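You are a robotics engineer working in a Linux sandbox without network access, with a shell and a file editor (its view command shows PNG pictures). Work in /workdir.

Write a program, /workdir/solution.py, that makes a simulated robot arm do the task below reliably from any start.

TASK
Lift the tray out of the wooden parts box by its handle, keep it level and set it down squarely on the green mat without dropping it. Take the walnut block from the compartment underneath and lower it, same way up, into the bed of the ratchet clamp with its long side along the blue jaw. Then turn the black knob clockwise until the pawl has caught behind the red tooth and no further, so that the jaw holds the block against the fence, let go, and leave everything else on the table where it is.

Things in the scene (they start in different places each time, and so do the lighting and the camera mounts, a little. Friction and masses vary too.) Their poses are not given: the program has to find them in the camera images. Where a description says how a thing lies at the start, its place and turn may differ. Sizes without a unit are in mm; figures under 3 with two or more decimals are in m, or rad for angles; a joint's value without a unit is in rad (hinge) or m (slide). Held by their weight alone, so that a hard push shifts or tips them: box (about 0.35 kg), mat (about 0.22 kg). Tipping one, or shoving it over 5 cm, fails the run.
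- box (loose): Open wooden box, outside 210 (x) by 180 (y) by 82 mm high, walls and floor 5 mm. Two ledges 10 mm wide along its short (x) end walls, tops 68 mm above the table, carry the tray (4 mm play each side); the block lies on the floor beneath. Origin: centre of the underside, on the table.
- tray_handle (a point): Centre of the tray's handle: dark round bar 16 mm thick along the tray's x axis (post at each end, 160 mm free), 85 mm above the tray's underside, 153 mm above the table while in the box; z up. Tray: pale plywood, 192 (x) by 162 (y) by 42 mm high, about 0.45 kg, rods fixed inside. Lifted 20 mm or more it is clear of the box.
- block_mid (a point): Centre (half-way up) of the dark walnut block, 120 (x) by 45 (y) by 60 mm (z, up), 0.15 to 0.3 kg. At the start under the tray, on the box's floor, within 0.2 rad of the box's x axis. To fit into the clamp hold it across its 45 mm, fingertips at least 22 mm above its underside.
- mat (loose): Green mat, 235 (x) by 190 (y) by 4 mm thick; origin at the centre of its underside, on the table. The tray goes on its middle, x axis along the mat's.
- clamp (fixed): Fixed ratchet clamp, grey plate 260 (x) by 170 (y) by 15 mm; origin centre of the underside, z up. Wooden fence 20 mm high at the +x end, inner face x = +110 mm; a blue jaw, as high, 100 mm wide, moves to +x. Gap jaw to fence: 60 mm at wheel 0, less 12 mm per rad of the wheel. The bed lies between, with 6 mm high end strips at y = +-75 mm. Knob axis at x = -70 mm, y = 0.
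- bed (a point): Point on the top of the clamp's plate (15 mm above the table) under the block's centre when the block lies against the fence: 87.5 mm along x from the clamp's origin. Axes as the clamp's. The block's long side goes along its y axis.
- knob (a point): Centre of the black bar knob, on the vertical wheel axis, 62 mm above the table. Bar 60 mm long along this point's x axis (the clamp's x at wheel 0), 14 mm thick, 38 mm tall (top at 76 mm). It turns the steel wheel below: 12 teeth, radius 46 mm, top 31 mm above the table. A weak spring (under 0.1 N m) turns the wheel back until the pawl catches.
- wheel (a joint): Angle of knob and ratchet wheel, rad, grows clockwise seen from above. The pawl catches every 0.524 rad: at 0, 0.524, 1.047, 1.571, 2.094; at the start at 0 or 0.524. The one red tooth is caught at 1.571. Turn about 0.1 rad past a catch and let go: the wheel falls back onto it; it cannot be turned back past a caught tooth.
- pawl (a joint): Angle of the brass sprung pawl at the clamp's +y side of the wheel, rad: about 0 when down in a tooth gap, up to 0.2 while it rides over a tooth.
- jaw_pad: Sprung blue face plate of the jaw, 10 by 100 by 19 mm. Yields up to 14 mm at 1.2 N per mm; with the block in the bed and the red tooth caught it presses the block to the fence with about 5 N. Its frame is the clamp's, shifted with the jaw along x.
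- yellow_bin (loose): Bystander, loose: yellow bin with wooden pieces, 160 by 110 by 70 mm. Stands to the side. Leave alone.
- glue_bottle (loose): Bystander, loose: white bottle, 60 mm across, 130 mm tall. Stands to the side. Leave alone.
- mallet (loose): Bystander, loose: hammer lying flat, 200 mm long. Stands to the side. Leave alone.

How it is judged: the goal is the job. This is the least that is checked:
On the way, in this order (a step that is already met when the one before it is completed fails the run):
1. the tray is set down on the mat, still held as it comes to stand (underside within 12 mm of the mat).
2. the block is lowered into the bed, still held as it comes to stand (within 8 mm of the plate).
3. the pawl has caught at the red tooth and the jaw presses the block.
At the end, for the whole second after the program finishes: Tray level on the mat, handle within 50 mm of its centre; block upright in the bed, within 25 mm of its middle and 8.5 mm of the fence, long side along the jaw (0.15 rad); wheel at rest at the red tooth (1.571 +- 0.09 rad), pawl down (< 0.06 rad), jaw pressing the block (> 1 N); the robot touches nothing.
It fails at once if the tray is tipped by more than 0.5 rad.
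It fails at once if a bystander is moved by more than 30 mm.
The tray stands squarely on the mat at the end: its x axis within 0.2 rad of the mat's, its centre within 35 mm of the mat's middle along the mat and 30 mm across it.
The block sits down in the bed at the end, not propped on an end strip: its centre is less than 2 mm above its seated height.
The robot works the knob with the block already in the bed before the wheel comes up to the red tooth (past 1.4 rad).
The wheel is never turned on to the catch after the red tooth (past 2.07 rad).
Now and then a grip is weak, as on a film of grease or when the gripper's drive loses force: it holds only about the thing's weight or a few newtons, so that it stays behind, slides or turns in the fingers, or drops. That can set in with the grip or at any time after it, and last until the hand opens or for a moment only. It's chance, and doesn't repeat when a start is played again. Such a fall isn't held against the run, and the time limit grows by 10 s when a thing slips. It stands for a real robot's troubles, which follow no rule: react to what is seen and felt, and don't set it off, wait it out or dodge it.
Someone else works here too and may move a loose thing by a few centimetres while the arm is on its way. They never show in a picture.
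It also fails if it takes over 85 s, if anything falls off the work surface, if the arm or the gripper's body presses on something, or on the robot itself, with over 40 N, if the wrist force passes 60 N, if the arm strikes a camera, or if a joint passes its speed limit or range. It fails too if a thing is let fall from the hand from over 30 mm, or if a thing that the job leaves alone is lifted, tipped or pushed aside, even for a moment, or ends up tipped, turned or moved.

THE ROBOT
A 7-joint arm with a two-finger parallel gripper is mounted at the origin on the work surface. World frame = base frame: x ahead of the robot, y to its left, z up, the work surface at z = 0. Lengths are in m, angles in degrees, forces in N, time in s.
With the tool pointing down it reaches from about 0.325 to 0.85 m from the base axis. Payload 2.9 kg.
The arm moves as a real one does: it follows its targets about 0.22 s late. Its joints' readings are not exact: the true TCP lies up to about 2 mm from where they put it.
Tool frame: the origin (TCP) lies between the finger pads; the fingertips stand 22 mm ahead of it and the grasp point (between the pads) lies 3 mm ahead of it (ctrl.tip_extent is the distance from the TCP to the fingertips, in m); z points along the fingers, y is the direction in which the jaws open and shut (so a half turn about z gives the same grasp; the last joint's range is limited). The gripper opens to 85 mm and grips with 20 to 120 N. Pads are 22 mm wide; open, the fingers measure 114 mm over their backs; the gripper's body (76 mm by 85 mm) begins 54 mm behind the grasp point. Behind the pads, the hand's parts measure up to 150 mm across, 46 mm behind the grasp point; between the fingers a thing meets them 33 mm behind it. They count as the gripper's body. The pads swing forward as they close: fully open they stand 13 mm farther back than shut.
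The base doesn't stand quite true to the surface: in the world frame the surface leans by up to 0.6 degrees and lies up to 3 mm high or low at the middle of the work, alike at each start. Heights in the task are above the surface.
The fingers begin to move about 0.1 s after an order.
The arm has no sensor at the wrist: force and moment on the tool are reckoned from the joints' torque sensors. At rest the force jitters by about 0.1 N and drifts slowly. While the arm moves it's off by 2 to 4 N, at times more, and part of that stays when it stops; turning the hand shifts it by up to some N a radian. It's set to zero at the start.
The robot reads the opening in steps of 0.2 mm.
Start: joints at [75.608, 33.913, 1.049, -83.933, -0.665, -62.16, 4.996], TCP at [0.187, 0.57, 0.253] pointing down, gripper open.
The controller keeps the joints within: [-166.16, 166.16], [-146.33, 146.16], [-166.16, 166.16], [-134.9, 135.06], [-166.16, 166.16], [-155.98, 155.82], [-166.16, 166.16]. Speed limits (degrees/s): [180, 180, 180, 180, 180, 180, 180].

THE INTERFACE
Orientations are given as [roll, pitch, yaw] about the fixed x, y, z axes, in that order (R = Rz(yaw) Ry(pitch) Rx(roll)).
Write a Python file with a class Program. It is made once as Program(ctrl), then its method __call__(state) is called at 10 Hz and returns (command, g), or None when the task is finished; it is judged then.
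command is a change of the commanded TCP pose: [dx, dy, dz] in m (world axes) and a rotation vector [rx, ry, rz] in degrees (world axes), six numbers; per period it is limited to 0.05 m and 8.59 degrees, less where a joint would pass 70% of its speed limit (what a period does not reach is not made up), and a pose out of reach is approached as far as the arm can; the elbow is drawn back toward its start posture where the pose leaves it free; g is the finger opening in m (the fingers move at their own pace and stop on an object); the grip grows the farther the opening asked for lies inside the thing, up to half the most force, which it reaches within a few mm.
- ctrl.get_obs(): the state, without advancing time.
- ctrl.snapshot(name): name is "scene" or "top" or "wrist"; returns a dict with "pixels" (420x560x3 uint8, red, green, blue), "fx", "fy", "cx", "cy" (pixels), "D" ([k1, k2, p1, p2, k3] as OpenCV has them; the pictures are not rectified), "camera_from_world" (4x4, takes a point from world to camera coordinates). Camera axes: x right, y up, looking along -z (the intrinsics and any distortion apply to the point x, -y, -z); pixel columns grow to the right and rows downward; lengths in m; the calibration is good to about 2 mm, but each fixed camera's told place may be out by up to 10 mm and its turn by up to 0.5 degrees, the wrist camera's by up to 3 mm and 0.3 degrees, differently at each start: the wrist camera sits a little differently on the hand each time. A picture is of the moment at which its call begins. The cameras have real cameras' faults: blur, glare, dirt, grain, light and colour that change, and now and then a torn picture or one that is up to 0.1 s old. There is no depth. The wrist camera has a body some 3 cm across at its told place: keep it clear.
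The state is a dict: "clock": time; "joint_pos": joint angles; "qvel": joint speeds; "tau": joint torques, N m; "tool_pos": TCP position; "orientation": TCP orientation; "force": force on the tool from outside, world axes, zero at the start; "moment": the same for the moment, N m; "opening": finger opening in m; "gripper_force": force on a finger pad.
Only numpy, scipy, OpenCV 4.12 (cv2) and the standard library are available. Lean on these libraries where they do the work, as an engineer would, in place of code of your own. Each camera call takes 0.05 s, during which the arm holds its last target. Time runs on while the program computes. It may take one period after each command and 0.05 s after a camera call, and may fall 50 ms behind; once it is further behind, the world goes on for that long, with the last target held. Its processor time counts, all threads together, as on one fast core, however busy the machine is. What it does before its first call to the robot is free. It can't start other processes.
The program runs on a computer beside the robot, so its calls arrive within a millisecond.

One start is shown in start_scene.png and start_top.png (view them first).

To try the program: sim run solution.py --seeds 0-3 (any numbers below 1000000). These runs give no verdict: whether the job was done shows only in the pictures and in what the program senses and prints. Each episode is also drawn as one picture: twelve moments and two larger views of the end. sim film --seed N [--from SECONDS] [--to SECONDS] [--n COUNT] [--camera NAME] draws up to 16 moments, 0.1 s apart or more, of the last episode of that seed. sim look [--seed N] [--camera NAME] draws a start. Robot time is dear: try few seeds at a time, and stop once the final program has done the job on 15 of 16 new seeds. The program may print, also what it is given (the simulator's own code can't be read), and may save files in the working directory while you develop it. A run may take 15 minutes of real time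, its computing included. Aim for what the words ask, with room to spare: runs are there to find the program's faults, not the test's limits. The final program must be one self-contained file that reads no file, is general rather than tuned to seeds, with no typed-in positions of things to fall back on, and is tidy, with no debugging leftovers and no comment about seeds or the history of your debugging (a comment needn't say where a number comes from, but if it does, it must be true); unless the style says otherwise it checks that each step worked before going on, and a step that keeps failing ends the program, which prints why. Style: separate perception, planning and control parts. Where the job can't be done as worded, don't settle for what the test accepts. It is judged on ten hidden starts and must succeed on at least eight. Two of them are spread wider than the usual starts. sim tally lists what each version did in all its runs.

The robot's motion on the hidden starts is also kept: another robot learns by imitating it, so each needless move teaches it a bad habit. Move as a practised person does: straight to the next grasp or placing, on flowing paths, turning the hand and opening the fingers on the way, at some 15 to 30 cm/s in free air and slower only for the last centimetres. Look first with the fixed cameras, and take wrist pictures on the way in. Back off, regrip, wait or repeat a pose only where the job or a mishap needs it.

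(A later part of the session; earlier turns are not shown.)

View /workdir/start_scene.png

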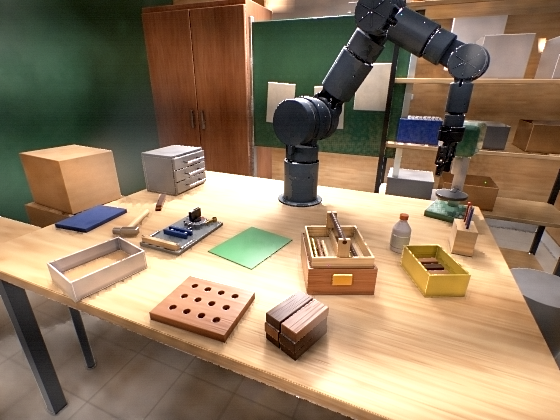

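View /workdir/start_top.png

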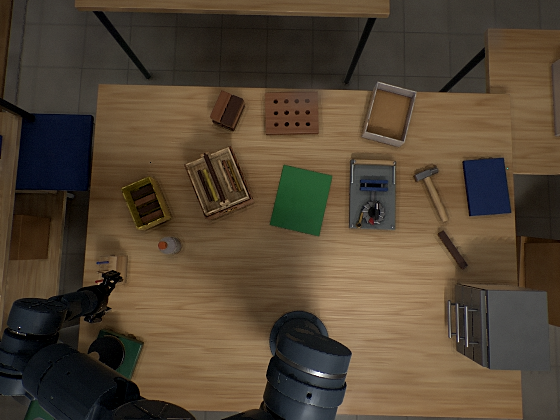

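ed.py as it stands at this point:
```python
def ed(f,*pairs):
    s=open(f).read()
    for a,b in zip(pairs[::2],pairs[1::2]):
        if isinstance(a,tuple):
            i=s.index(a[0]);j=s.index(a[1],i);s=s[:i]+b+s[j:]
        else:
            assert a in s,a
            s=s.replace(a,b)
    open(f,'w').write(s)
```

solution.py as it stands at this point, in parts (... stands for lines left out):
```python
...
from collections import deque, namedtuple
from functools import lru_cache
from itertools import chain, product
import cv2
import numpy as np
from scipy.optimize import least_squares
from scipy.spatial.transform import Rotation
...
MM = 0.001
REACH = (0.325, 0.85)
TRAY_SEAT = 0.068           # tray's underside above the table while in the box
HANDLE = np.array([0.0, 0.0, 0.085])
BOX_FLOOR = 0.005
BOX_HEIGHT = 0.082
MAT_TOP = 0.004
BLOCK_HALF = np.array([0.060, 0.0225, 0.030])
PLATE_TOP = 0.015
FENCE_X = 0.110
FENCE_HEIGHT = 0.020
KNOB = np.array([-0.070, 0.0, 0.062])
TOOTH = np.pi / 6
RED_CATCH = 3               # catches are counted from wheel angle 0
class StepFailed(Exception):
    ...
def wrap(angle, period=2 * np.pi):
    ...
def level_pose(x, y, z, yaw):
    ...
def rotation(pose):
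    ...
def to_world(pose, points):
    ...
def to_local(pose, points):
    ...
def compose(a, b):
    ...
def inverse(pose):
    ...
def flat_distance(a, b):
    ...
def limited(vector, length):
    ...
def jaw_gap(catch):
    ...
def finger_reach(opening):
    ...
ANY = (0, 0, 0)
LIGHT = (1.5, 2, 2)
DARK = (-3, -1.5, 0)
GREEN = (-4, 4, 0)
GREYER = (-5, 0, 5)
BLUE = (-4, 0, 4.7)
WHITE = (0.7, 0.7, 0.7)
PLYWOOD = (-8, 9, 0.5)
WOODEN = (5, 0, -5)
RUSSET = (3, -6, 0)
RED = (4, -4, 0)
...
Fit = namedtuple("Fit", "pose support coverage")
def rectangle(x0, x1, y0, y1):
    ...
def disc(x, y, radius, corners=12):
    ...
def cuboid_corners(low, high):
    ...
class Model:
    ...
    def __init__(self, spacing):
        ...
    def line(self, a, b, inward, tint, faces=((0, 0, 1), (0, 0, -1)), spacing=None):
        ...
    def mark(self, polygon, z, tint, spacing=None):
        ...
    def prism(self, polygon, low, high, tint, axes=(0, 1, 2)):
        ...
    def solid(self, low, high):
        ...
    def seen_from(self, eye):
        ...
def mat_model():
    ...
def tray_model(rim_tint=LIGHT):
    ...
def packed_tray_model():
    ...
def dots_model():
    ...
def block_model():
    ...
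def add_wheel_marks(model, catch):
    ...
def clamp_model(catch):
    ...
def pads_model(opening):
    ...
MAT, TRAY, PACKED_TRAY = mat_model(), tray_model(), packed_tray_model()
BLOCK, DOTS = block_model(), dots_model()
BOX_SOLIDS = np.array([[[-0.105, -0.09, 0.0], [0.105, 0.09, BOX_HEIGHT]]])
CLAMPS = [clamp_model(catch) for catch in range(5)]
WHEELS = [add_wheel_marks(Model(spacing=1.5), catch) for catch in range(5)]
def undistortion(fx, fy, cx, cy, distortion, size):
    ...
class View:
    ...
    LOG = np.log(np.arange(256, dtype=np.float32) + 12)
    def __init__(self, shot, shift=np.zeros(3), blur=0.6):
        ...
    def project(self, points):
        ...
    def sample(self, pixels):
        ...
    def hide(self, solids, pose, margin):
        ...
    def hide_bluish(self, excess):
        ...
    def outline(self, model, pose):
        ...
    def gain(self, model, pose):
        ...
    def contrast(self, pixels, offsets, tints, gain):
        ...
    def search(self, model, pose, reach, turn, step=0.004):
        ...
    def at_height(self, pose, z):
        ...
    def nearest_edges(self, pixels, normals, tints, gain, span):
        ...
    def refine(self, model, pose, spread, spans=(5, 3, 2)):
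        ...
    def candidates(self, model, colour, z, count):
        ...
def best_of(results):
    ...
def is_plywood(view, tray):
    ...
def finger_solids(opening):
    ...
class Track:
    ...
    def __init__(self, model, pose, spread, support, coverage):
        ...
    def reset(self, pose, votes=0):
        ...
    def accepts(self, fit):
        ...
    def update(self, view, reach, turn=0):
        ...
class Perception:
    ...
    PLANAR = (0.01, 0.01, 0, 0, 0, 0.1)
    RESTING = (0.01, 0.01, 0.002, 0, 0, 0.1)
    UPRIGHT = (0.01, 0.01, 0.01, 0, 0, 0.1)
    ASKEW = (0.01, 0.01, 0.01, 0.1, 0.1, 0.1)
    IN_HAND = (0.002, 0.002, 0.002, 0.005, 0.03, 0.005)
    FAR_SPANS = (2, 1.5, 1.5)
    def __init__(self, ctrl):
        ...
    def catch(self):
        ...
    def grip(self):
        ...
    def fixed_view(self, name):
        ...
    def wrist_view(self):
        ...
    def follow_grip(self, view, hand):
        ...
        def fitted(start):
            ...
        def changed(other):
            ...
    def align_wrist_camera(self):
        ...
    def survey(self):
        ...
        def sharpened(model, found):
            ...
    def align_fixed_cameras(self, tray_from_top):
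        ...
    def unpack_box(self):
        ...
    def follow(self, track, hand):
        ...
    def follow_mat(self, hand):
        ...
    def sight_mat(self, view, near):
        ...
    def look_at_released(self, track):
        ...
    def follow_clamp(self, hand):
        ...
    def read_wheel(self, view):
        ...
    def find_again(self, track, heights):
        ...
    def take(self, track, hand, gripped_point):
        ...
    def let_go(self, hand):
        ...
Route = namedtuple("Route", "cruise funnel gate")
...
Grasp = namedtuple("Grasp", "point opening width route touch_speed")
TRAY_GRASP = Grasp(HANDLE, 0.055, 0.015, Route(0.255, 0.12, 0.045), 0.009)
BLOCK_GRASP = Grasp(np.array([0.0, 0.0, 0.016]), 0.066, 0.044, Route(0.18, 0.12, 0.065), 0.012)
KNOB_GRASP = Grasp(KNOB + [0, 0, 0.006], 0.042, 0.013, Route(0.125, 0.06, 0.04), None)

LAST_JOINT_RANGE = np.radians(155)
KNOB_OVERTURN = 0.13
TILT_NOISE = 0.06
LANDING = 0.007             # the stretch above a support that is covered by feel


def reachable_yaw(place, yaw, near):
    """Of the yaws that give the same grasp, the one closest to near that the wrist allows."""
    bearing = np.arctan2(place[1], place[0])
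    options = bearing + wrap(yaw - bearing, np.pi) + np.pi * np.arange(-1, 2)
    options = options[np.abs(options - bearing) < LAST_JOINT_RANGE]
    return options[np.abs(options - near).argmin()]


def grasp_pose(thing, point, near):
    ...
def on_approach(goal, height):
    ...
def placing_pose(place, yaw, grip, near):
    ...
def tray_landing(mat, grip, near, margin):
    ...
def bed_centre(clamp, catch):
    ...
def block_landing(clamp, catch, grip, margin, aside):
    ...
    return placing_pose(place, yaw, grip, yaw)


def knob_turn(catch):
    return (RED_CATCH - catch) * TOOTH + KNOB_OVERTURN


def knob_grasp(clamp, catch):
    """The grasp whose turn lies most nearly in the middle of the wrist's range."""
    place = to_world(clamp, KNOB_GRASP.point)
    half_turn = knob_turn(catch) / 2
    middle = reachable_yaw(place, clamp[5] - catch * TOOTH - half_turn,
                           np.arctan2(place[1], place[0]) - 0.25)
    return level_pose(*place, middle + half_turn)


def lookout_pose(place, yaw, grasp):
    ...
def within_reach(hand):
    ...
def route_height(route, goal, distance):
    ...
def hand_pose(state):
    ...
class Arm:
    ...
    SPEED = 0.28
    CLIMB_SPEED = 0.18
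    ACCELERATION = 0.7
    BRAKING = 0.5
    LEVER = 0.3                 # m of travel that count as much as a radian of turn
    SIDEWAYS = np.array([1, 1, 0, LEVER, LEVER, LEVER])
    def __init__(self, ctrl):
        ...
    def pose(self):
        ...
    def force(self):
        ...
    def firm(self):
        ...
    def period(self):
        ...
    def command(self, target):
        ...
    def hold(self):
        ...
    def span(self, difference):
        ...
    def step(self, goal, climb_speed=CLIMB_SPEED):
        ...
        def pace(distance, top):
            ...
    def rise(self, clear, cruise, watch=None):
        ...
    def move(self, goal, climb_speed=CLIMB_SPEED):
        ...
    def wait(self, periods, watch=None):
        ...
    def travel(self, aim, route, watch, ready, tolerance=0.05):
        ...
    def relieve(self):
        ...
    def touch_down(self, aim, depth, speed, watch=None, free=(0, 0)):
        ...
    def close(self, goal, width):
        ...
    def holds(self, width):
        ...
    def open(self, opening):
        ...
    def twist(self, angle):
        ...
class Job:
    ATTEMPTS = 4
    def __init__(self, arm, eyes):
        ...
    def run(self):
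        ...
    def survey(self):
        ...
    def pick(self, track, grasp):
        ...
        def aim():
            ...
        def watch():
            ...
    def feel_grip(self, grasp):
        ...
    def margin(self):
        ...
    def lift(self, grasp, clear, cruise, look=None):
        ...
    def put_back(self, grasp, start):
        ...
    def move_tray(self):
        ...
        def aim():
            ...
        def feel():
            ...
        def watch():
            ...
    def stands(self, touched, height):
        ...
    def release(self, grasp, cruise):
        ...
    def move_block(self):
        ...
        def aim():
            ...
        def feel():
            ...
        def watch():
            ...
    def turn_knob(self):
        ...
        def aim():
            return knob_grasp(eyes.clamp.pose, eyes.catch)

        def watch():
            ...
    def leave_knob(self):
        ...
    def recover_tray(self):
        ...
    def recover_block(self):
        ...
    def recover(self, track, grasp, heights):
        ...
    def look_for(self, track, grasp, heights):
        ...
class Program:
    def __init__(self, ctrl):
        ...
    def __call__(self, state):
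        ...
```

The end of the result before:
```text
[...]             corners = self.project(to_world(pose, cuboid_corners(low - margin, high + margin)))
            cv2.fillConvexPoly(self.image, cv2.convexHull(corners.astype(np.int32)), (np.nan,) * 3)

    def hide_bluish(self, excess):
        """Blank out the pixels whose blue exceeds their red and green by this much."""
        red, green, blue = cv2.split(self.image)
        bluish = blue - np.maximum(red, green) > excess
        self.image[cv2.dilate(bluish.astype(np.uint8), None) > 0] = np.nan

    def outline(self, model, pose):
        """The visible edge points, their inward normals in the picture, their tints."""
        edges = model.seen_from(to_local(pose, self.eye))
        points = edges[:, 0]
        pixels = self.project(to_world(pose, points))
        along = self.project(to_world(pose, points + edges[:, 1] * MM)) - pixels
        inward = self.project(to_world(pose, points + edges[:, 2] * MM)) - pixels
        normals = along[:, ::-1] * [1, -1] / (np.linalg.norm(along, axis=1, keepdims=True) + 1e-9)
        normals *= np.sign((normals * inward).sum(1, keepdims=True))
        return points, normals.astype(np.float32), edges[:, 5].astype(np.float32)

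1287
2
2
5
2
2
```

```bash
cd /workdir; sim run solution.py --seeds 5000-5015 > f.txt; grep -v -E "drawn|printed" f.txt | sed 's/peaks (.*)://'; cat > fm.py <<'E'
import re,cv2,u,numpy as np
F=re.findall(r'seed (\d+) drawn, picture: (\S+)',open('f.txt').read());O=[]
for n,f in F:
    im=cv2.imread(f);x=np.hstack([cv2.resize(im[675:,:600],(320,240)),cv2.resize(im[770:970,760:1100],(408,240),interpolation=cv2.INTER_CUBIC),cv2.resize(im[535:635,965:1135],(408,240),interpolation=cv2.INTER_CUBIC)]).copy();cv2.putText(x,n,(5,230),0,.7,(255,0,255),2);O.append(x)
cv2.imwrite('a.png',u.grid(O[:8],1));cv2.imwrite('b.png',u.grid(O[8:],1))
E
python3 fm.py
```

View /workdir/a.png

View /workdir/b.png

```text
seed 5000: ran (25.82 s, 0.72 s of it while the program computed)
   {'wrist_N': 30.78, 'joint_speed': 0.25}; upsets: ['mat was moved 32 mm at 5.6 s']
    Done: tray on the mat, block in the clamp, pawl behind the red tooth.
seed 5001: ran (26.86 s, 0.66 s of it while the program computed)
   {'wrist_N': 16.97, 'joint_speed': 0.44}
    Done: tray on the mat, block in the clamp, pawl behind the red tooth.
seed 5002: ran (28.26 s, 0.71 s of it while the program computed)
   {'wrist_N': 28.7, 'joint_speed': 0.39}; upsets: ['mat was moved 31 mm at 7.1 s']
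    Done: tray on the mat, block in the clamp, pawl behind the red tooth.
seed 5003: ran (31.0 s, 0.65 s of it while the program computed)
   {'wrist_N': 17.19, 'joint_speed': 0.36}; upsets: ['mat was moved 25 mm at 5.9 s']
    14.4 s, moving the block: the grip gave way while lifting
    Done: tray on the mat, block in the clamp, pawl behind the red tooth.
seed 5004: ran (25.81 s, 0.66 s of it while the program computed)
   {'wrist_N': 27.32, 'joint_speed': 0.3}
    Done: tray on the mat, block in the clamp, pawl behind the red tooth.
seed 5005: ran (23.82 s, 0.62 s of it while the program computed)
   {'wrist_N': 25.74, 'joint_speed': 0.32}
    Done: tray on the mat, block in the clamp, pawl behind the red tooth.
seed 5006: ran (25.82 s, 0.62 s of it while the program computed)
   {'wrist_N': 25.31, 'joint_speed': 0.37}
    Done: tray on the mat, block in the clamp, pawl behind the red tooth.
seed 5007: ran (30.38 s, 0.58 s of it while the program computed)
   {'wrist_N': 27.27, 'joint_speed': 0.42}
    Done: tray on the mat, block in the clamp, pawl behind the red tooth.
seed 5008: ran (28.95 s, 0.7 s of it while the program computed)
   {'wrist_N': 18.28, 'joint_speed': 0.41}
    Done: tray on the mat, block in the clamp, pawl behind the red tooth.
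seed 5009: ran (28.3 s, 0.65 s of it while the program computed)
   {'wrist_N': 22.9, 'joint_speed': 0.38}; upsets: ['mat was moved 29 mm at 5.7 s']
    Done: tray on the mat, block in the clamp, pawl behind the red tooth.
seed 5010: ran (25.27 s, 0.72 s of it while the program computed)
   {'wrist_N': 20.64, 'joint_speed': 0.31}; upsets: ['mat was moved 34 mm at 5.4 s']
    Done: tray on the mat, block in the clamp, pawl behind the red tooth.
seed 5011: ran (26.81 s, 0.81 s of it while the program computed)
   {'wrist_N': 25.58, 'joint_speed': 0.4}
    Done: tray on the mat, block in the clamp, pawl behind the red tooth.
seed 5012: ran (27.58 s, 0.68 s of it while the program computed)
   {'wrist_N': 19.4, 'joint_speed': 0.26}
    Done: tray on the mat, block in the clamp, pawl behind the red tooth.
seed 5013: ran (26.95 s, 0.7 s of it while the program computed)
   {'wrist_N': 32.22, 'joint_speed': 0.34}; upsets: ['mat was moved 25 mm at 6.2 s']
    Done: tray on the mat, block in the clamp, pawl behind the red tooth.
seed 5014: ran (26.57 s, 0.67 s of it while the program computed)
   {'wrist_N': 29.59, 'joint_speed': 0.29}
    Done: tray on the mat, block in the clamp, pawl behind the red tooth.
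seed 5015: ran (30.83 s, 0.63 s of it while the program computed)
   {'wrist_N': 24.77, 'joint_speed': 0.46}; upsets: ['mat was moved 31 mm at 6.8 s']
    15.5 s, moving the block: the grip gave way while lifting
    Done: tray on the mat, block in the clamp, pawl behind the red tooth.
16 run
```

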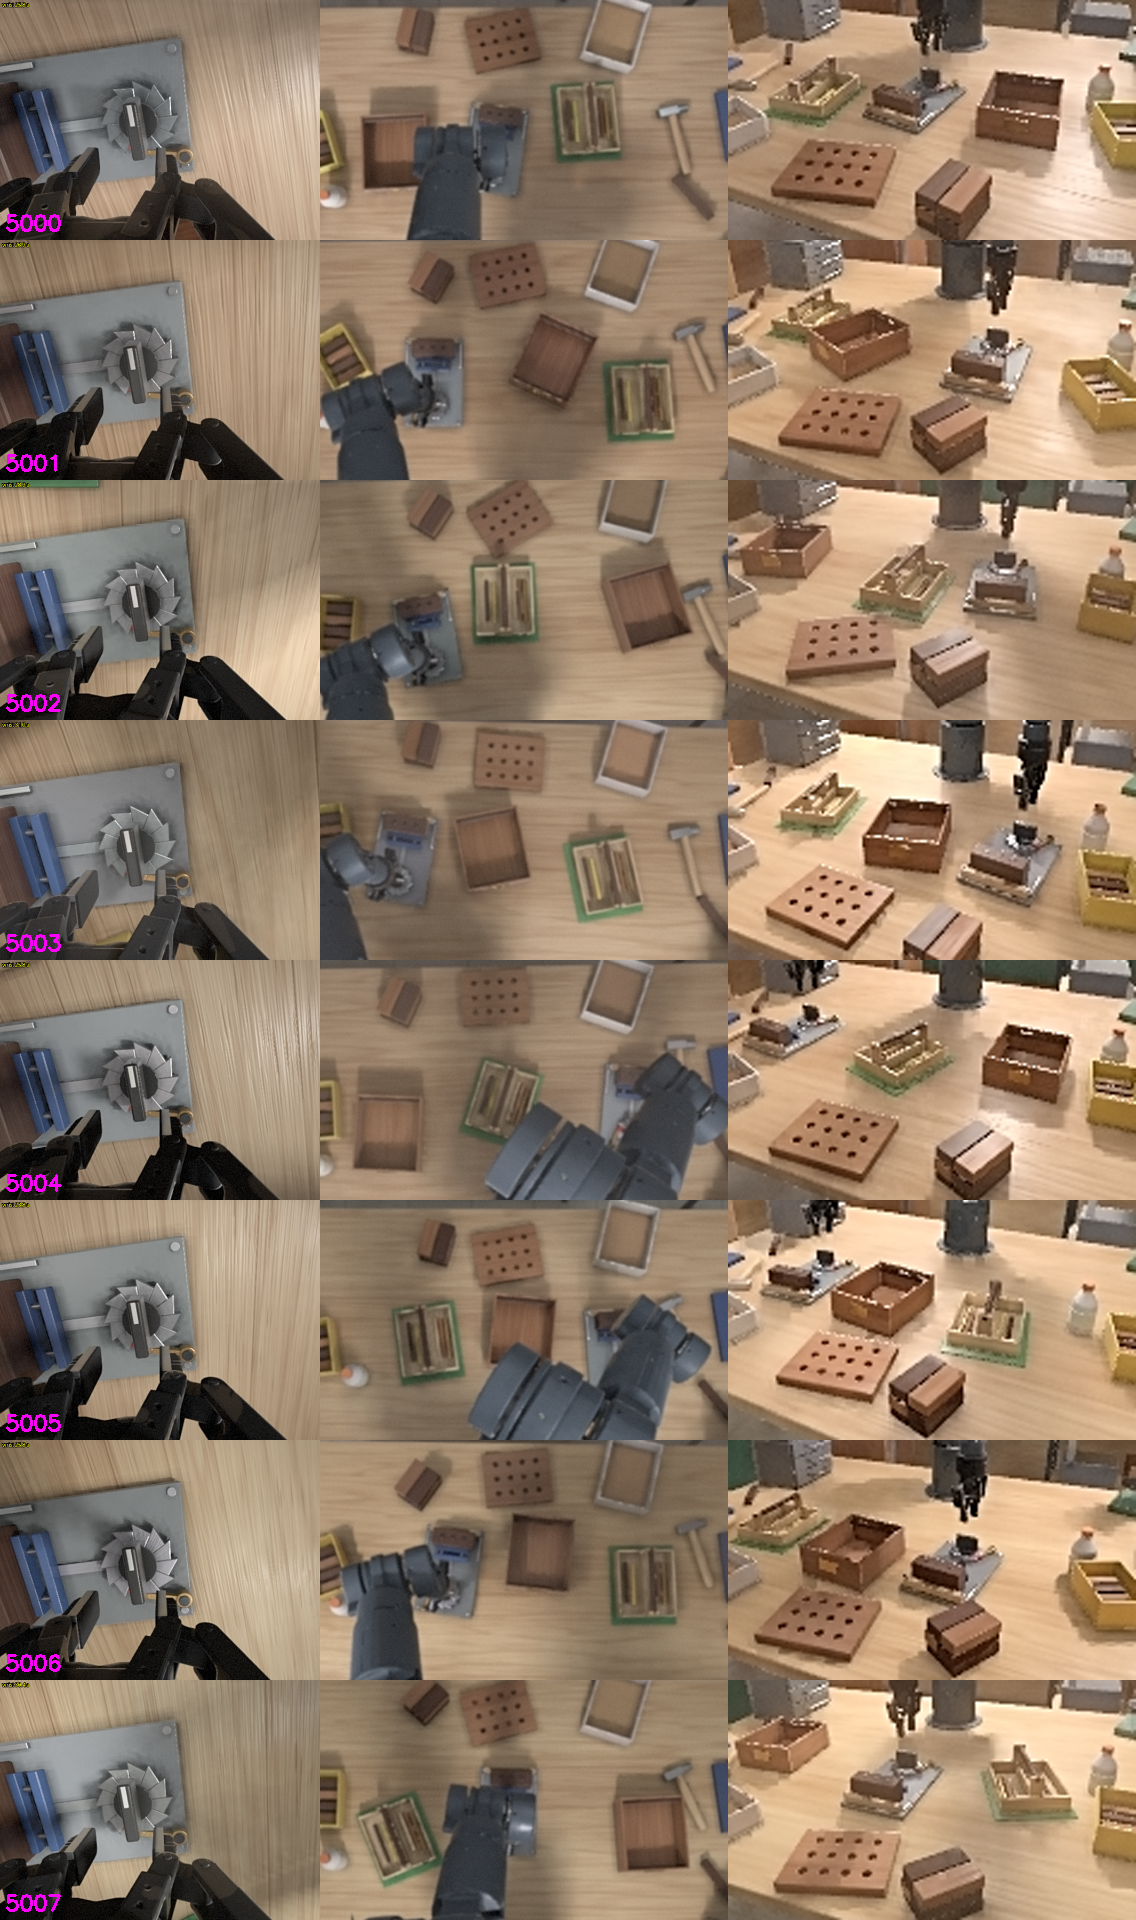

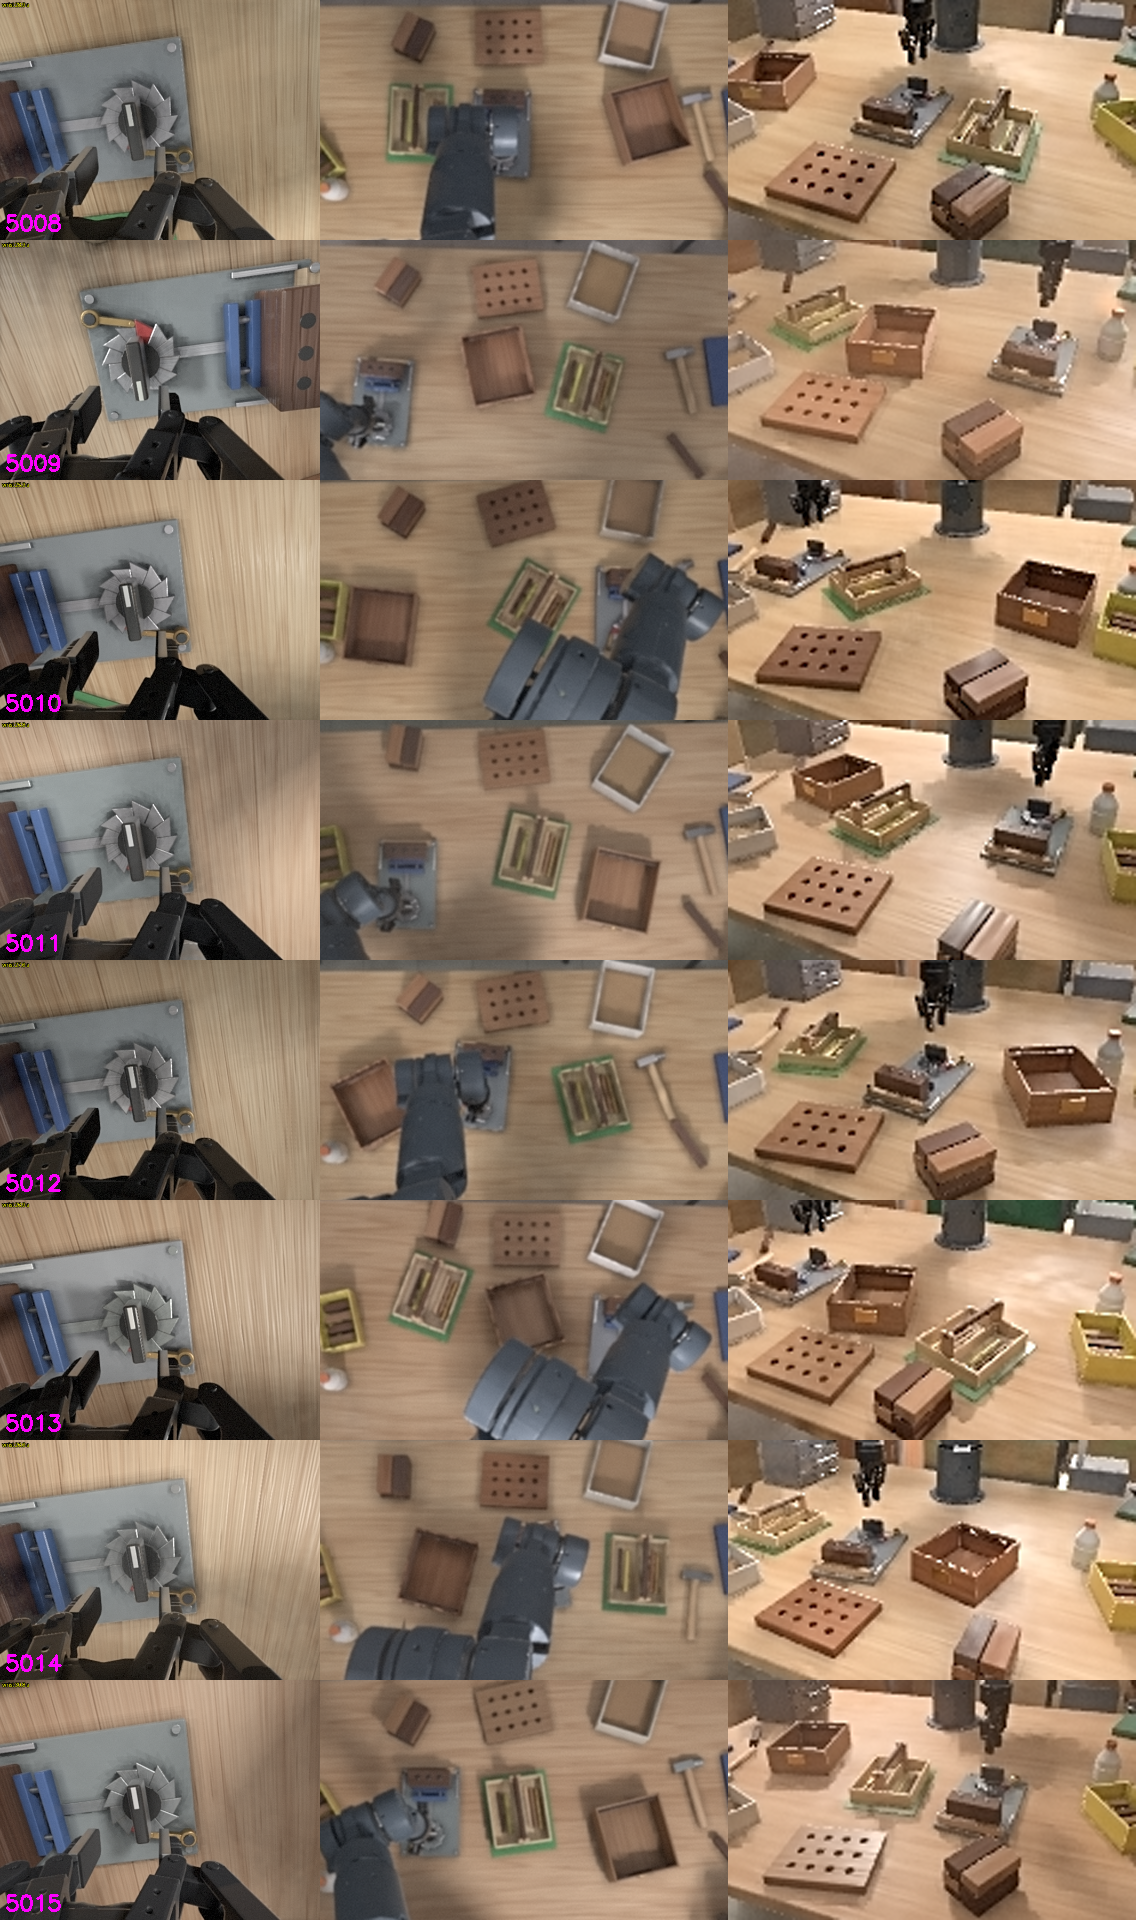

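```bash
cd /workdir; cp $(sim film --seed 5009 --from 17 --to 27 --n 12 --camera wrist | cut -d' ' -f2) a.png
```

View /workdir/a.png

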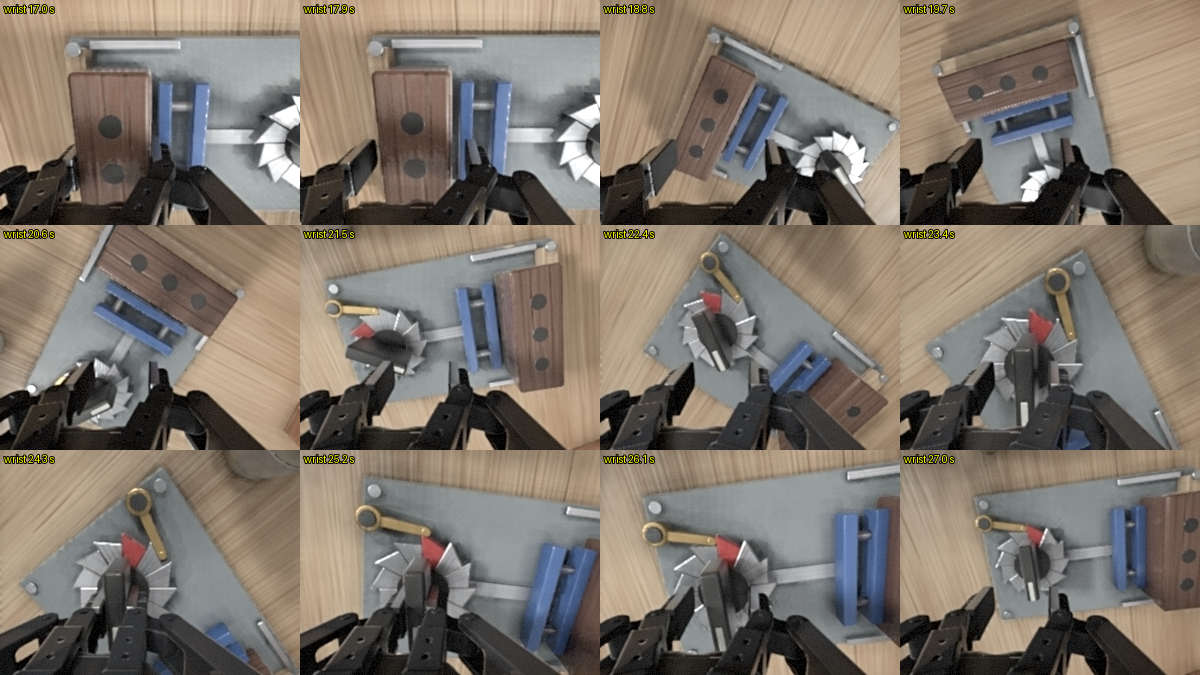

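```bash
cd /workdir; python3 - <<'E'
from ed import ed
ed('p3.py',"def reachable_yaw(place, yaw, near):","def reachable_yaw(place, yaw, near, spare=0.0):","< LAST_JOINT_RANGE]","< LAST_JOINT_RANGE - spare]",
"def knob_grasp(clamp, catch):","def knob_grasp(clamp, catch, near):","The grasp whose turn lies most nearly in the middle of the wrist's range.","The nearest grasp from which the wrist can make the whole turn.",
"half_turn,\n                           np.arctan2(place[1], place[0]) - 0.25)","half_turn, near, half_turn)",
"knob_grasp(eyes.clamp.pose, eyes.catch)","knob_grasp(eyes.clamp.pose, eyes.catch, arm.target[5])")
E
cat p1.py p2.py p3.py > solution.py; sim run solution.py --seeds 5009 | grep -v printed; sim run solution.py --seeds 7000-7015 > f.txt; grep -v -E "drawn|printed" f.txt | sed 's/peaks (.*)://'; python3 fm.py
```

View /workdir/a.png

View /workdir/b.png

```text
seed 5009: ran (27.6 s, 0.75 s of it while the program computed)
  peaks (forces smoothed over 0.04 s; joint_speed as a share of its limit): {'wrist_N': 22.75, 'joint_speed': 0.38}; upsets: ['mat was moved 29 mm at 8.3 s']
    5.3 s, moving the tray: the grip gave way while lifting
    Done: tray on the mat, block in the clamp, pawl behind the red tooth.
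seed 5009 drawn, picture: /workdir/pics/film_89_5009.png
1 run
seed 7000: ran (26.09 s, 0.74 s of it while the program computed)
   {'wrist_N': 23.42, 'joint_speed': 0.36}
    Done: tray on the mat, block in the clamp, pawl behind the red tooth.
seed 7001: ran (27.05 s, 0.65 s of it while the program computed)
   {'wrist_N': 19.49, 'joint_speed': 0.3}
    Done: tray on the mat, block in the clamp, pawl behind the red tooth.
seed 7002: ran (25.39 s, 0.59 s of it while the program computed)
   {'wrist_N': 22.03, 'joint_speed': 0.32}
    Done: tray on the mat, block in the clamp, pawl behind the red tooth.
seed 7003: ran (26.42 s, 0.68 s of it while the program computed)
   {'wrist_N': 24.85, 'joint_speed': 0.39}
    Done: tray on the mat, block in the clamp, pawl behind the red tooth.
seed 7004: ran (25.26 s, 0.66 s of it while the program computed)
   {'wrist_N': 32.65, 'joint_speed': 0.37}
    Done: tray on the mat, block in the clamp, pawl behind the red tooth.
seed 7005: ran (26.52 s, 0.62 s of it while the program computed)
   {'wrist_N': 18.44, 'joint_speed': 0.42}; upsets: ['mat was moved 30 mm at 5.9 s']
    12.5 s, moving the block: the grip gave way while lifting
    Done: tray on the mat, block in the clamp, pawl behind the red tooth.
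seed 7006: ran (27.83 s, 0.68 s of it while the program computed)
   {'wrist_N': 20.94, 'joint_speed': 0.28}
    Done: tray on the mat, block in the clamp, pawl behind the red tooth.
seed 7007: ran (25.34 s, 0.54 s of it while the program computed)
   {'wrist_N': 25.82, 'joint_speed': 0.4}; upsets: ['mat was moved 20 mm at 6.1 s']
    Done: tray on the mat, block in the clamp, pawl behind the red tooth.
seed 7008: ran (28.76 s, 0.71 s of it while the program computed)
   {'wrist_N': 17.66, 'joint_speed': 0.4}
    Done: tray on the mat, block in the clamp, pawl behind the red tooth.
seed 7009: ran (26.03 s, 0.63 s of it while the program computed)
   {'wrist_N': 27.44, 'joint_speed': 0.28}
    Done: tray on the mat, block in the clamp, pawl behind the red tooth.
seed 7010: ran (26.52 s, 0.72 s of it while the program computed)
   {'wrist_N': 18.48, 'joint_speed': 0.24}
    Done: tray on the mat, block in the clamp, pawl behind the red tooth.
seed 7011: ran (26.14 s, 0.74 s of it while the program computed)
   {'wrist_N': 28.74, 'joint_speed': 0.29}; upsets: ['mat was moved 20 mm at 5.8 s']
    Done: tray on the mat, block in the clamp, pawl behind the red tooth.
seed 7012: ran (27.67 s, 0.62 s of it while the program computed)
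   {'wrist_N': 19.7, 'joint_speed': 0.37}
    Done: tray on the mat, block in the clamp, pawl behind the red tooth.
seed 7013: ran (27.48 s, 0.63 s of it while the program computed)
   {'wrist_N': 29.24, 'joint_speed': 0.27}
    Done: tray on the mat, block in the clamp, pawl behind the red tooth.
seed 7014: ran (25.47 s, 0.62 s of it while the program computed)
   {'wrist_N': 31.51, 'joint_speed': 0.45}
    Done: tray on the mat, block in the clamp, pawl behind the red tooth.
seed 7015: ran (26.87 s, 0.67 s of it while the program computed)
   {'wrist_N': 21.42, 'joint_speed': 0.29}; upsets: ['mat was moved 25 mm at 2.0 s']
    Done: tray on the mat, block in the clamp, pawl behind the red tooth.
16 run
```

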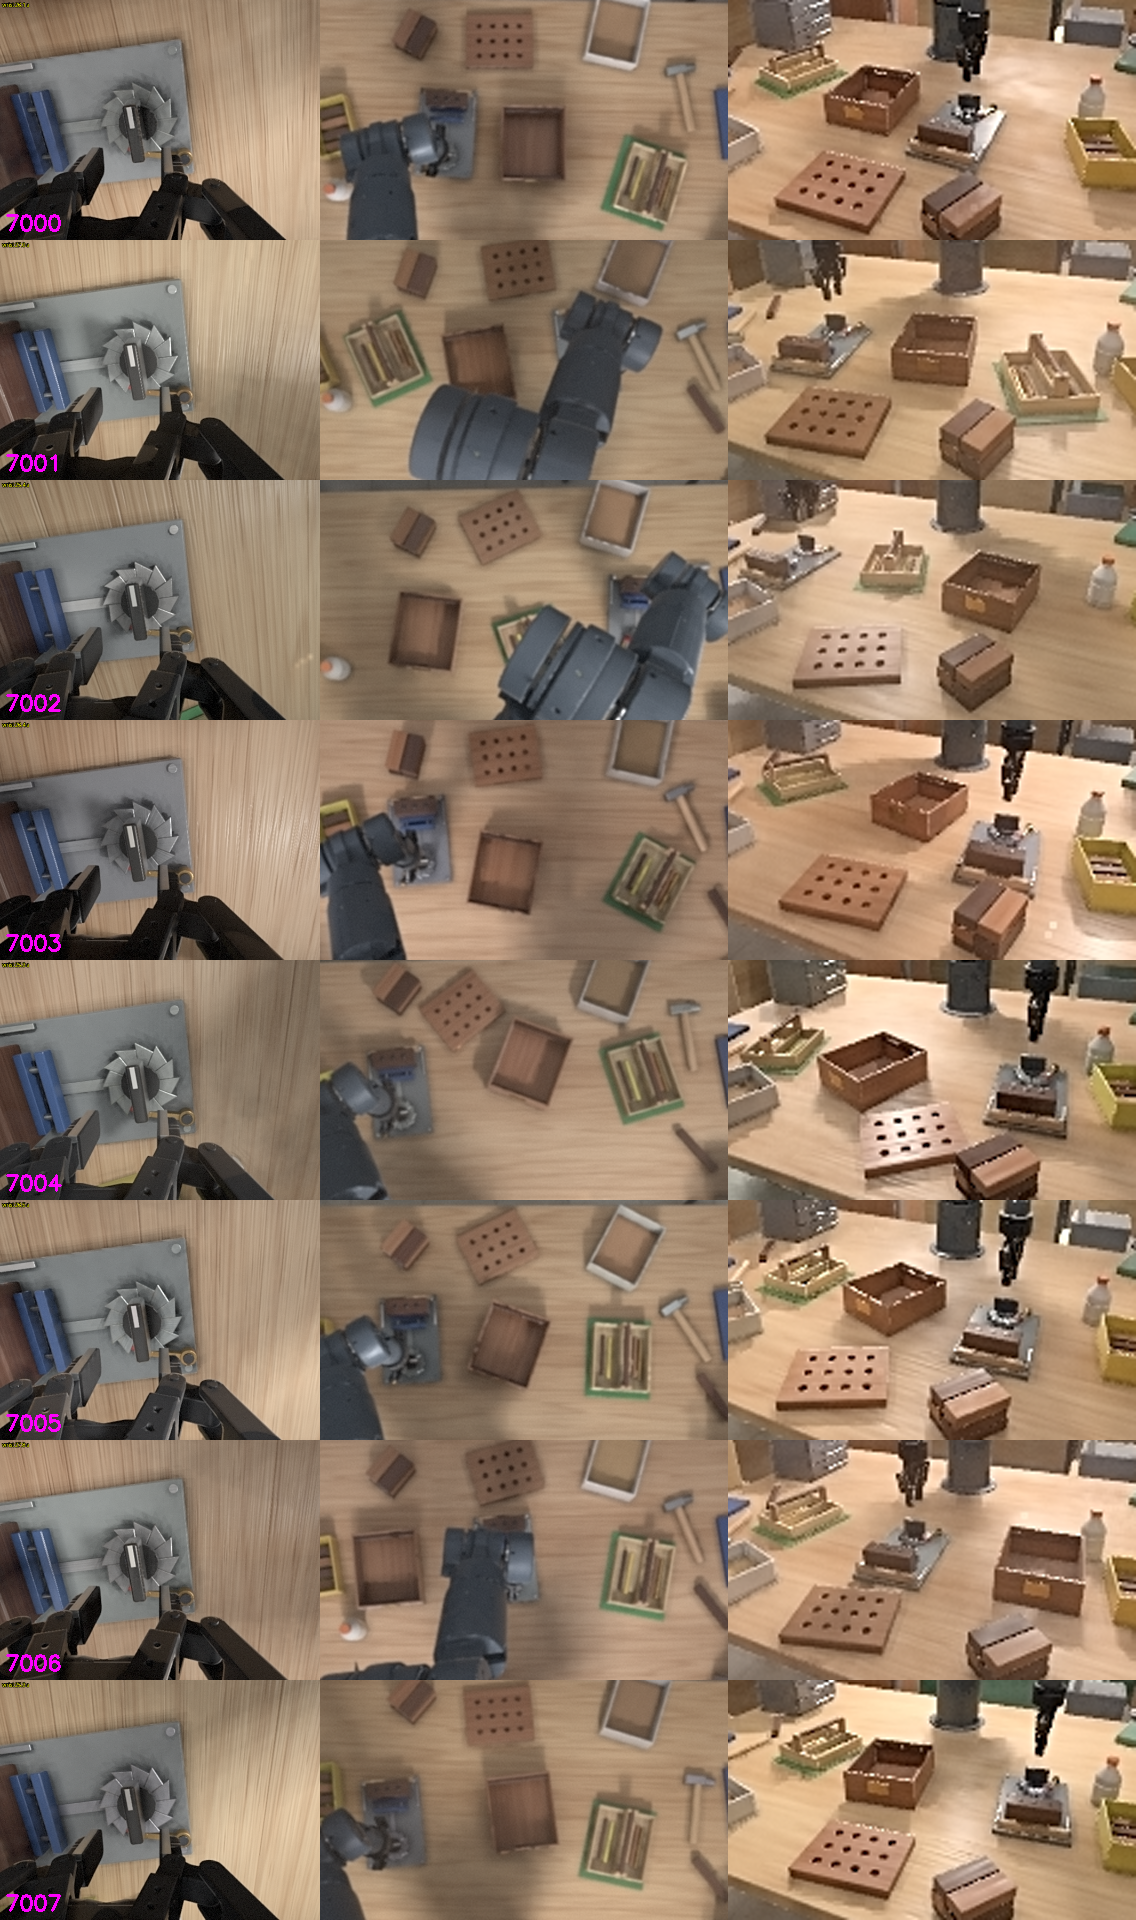

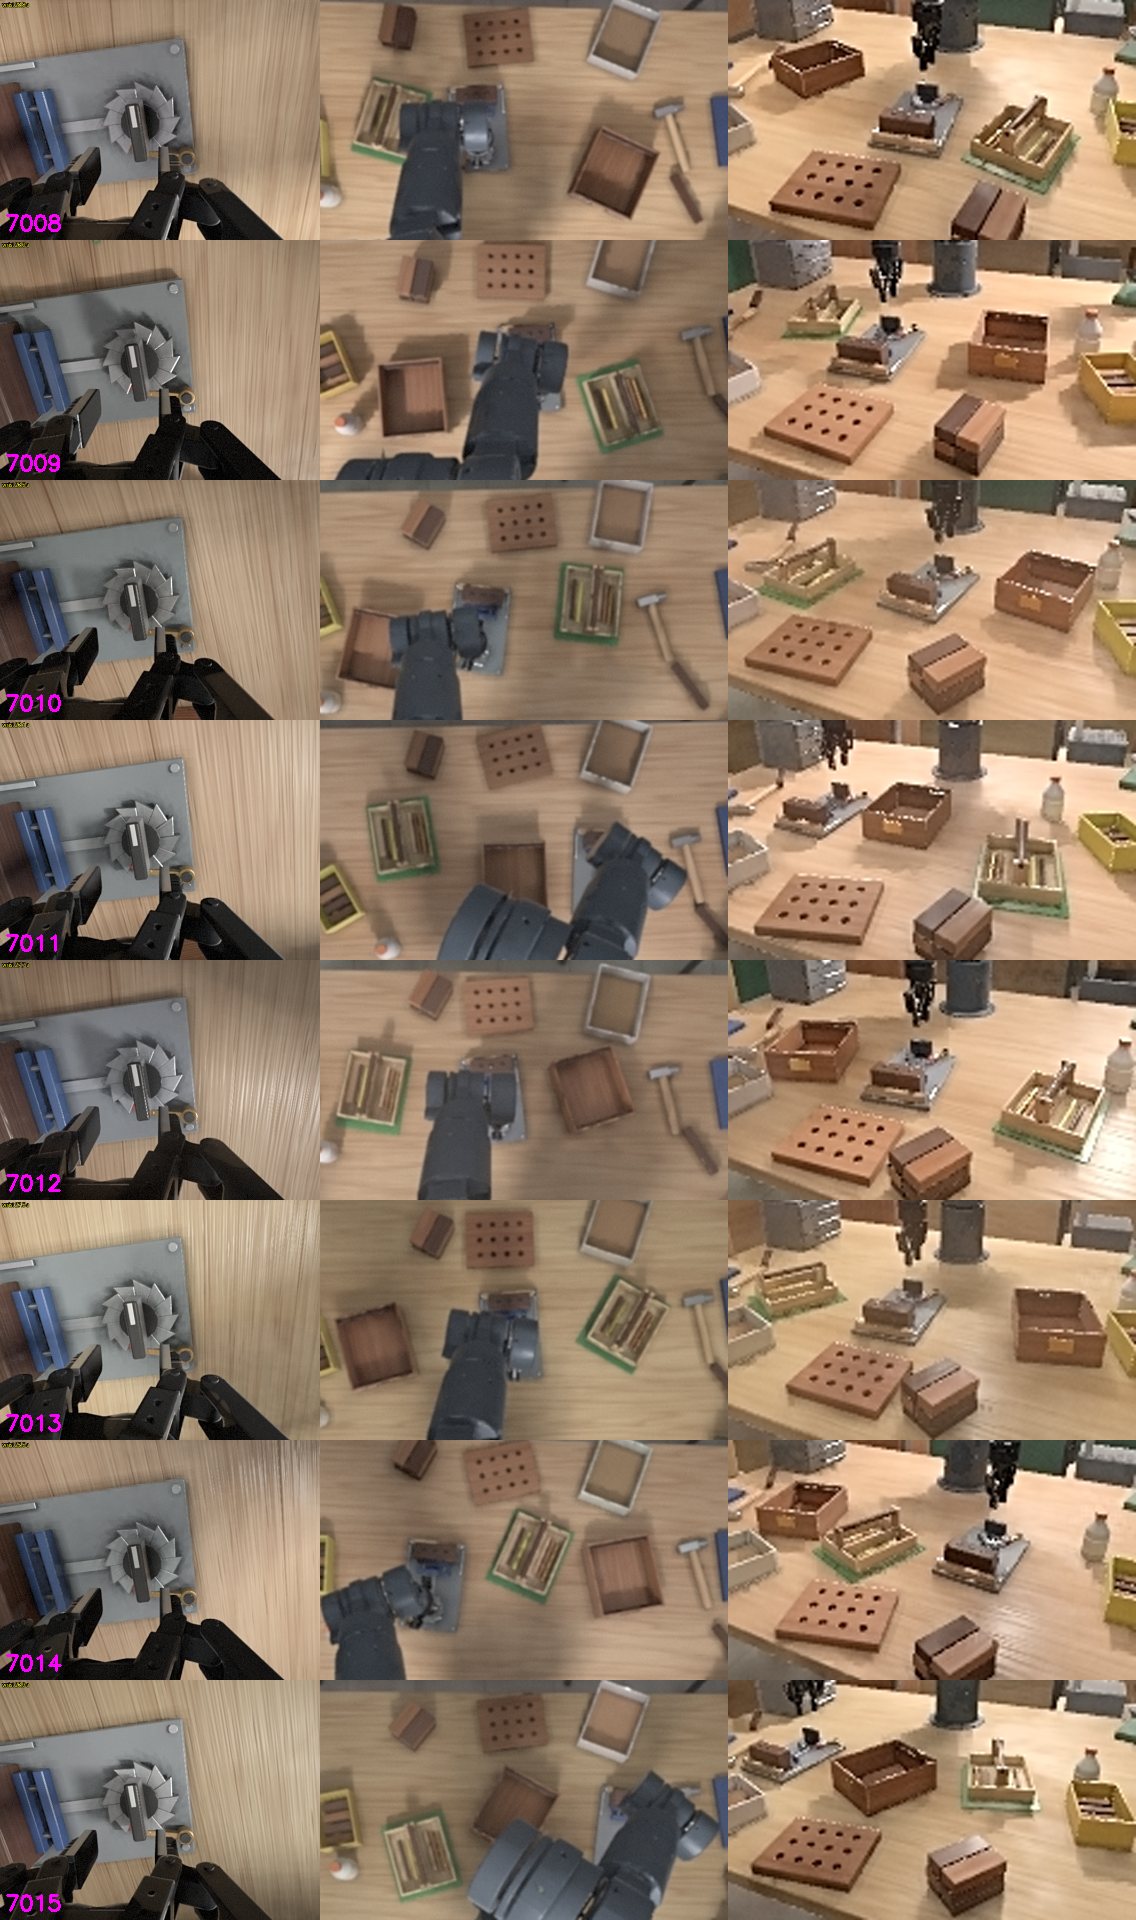

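View /workdir/pics/film_89_5009.png

```bash
cd /workdir && sim tally | tail -40; cat p1.py p2.py p3.py | cmp - solution.py && echo same; grep -nE "open\(|imwrite|seed|np\.save|np\.load" solution.py; python3 -m py_compile solution.py && echo compiles
```

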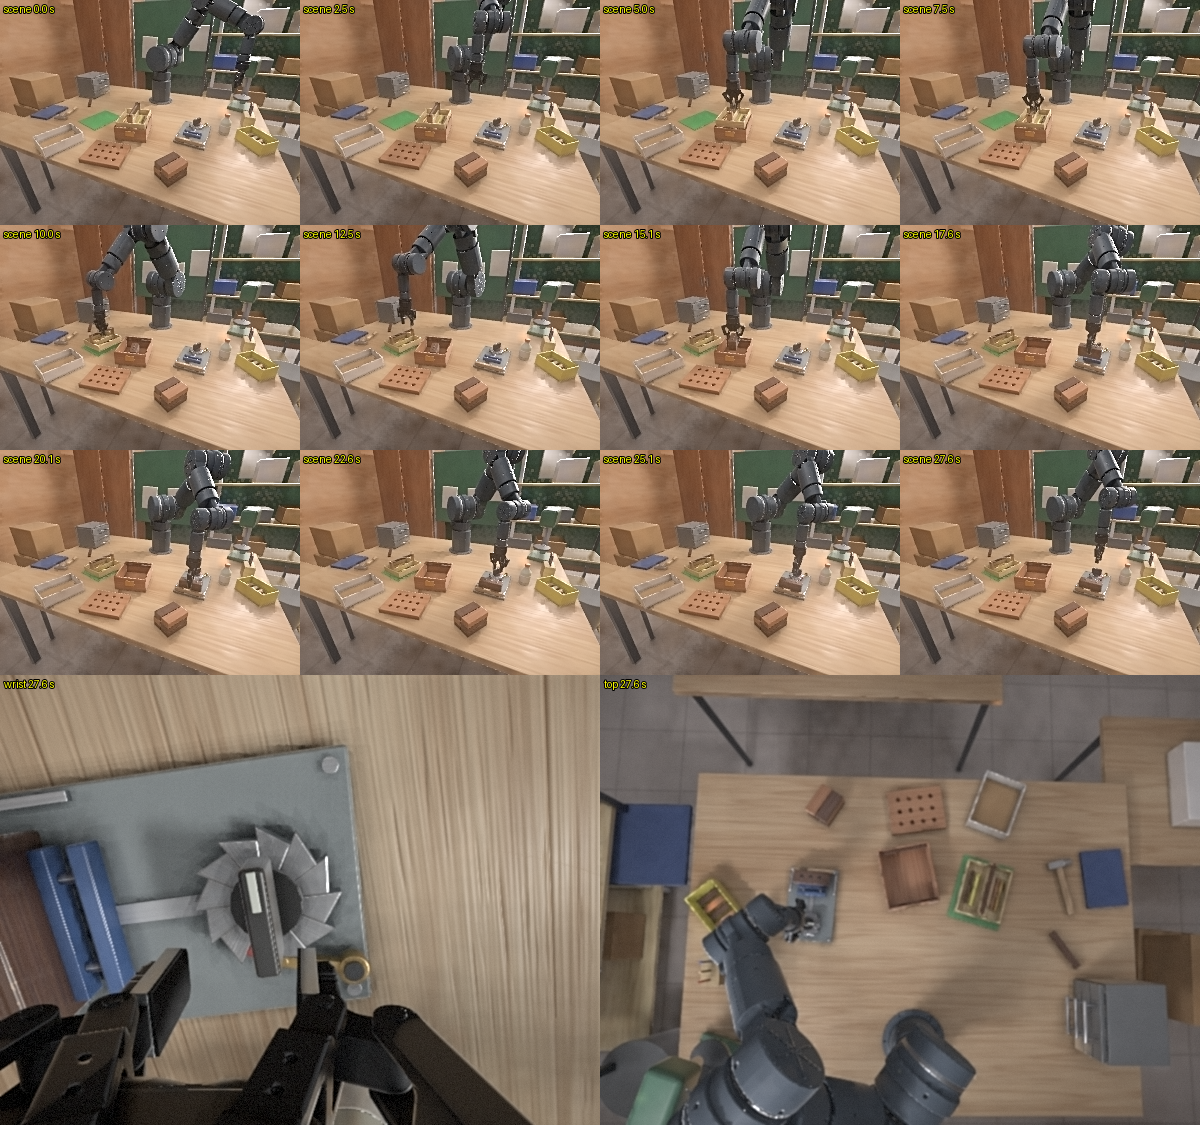

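```text
versions 1-1: 12 runs
version 2, cap.py: 16 runs, on seeds 0-15; peak wrist force 0 N, highest fall 0 mm, largest shift of a thing to be left alone 0 mm
version 3, ex.py: 1 runs, on seeds 12; peak wrist force 1 N, highest fall 0 mm, largest shift of a thing to be left alone 0 mm
version 4, ex2.py: 1 runs, on seeds 12; peak wrist force 52 N, highest fall 0 mm, largest shift of a thing to be left alone 0 mm
version 5, dev.py: 2 runs, on seeds 11-12; peak wrist force 53 N, highest fall 1 mm, largest shift of a thing to be left alone 0 mm
version 6, dev.py: 8 runs, on seeds 0-7; peak wrist force 39 N, highest fall 1 mm, largest shift of a thing to be left alone 2 mm
version 7, dev.py: 8 runs, on seeds 0,2-3,5,8-10,13; peak wrist force 43 N, highest fall 1 mm, largest shift of a thing to be left alone 3 mm
version 8, dev.py: 8 runs, on seeds 3,14-20; peak wrist force 62 N, highest fall 87 mm, largest shift of a thing to be left alone 5 mm
version 9, dev.py: 6 runs, on seeds 3,15,19,21-23; peak wrist force 59 N, highest fall 75 mm, largest shift of a thing to be left alone 10 mm
version 10, dev.py: 8 runs, on seeds 100-107; peak wrist force 28 N, highest fall 0 mm, largest shift of a thing to be left alone 1 mm
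version 11, dev.py: 2 runs, on seeds 102,105; peak wrist force 26 N, highest fall 0 mm, largest shift of a thing to be left alone 1 mm
version 12, solution.py: 16 runs, on seeds 5000-5015; peak wrist force 32 N, highest fall 0 mm, largest shift of a thing to be left alone 1 mm
version 13, solution.py as it stands: 17 runs, on seeds 5009,7000-7015; peak wrist force 33 N, highest fall 7 mm, largest shift of a thing to be left alone 4 mm
same
1012:    def open(self, opening):
1175:        yield from arm.open(grasp.opening)
1237:        yield from arm.open(KNOB_GRASP.opening)
1256:            yield from arm.open(grasp.opening)
compiles
```

```bash
cd /workdir && sim tally --help 2>&1 | head; ls -t | head -12; grep -rlE "7005" /tmp/bash_jobs.*/*/stdout *.log *.txt 2>/dev/null | head -5 | while read f; do echo "== $f"; grep -iE -A4 "7005|fall|shift" $f | cut -c1-300 | head -60; done
```

```text
usage: sim tally [-h] [program]

positional arguments:
  program

options:
  -h, --help  show this help message and exit
__pycache__
b.png
a.png
f.txt
pics
solution.py
p3.py
fm.py
d
o.txt
dev.py
t6.py
== f.txt
seed 7005: ran (26.52 s, 0.62 s of it while the program computed)
  peaks (forces smoothed over 0.04 s; joint_speed as a share of its limit): {'wrist_N': 18.44, 'joint_speed': 0.42}; upsets: ['mat was moved 30 mm at 5.9 s']
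  printed:
    12.5 s, moving the block: the grip gave way while lifting
    Done: tray on the mat, block in the clamp, pawl behind the red tooth.
--
seed 7005 drawn, picture: /workdir/pics/film_105_7005.png
seed 7006 drawn, picture: /workdir/pics/film_105_7006.png
seed 7007 drawn, picture: /workdir/pics/film_105_7007.png
seed 7008 drawn, picture: /workdir/pics/film_105_7008.png
seed 7009 drawn, picture: /workdir/pics/film_105_7009.png
```

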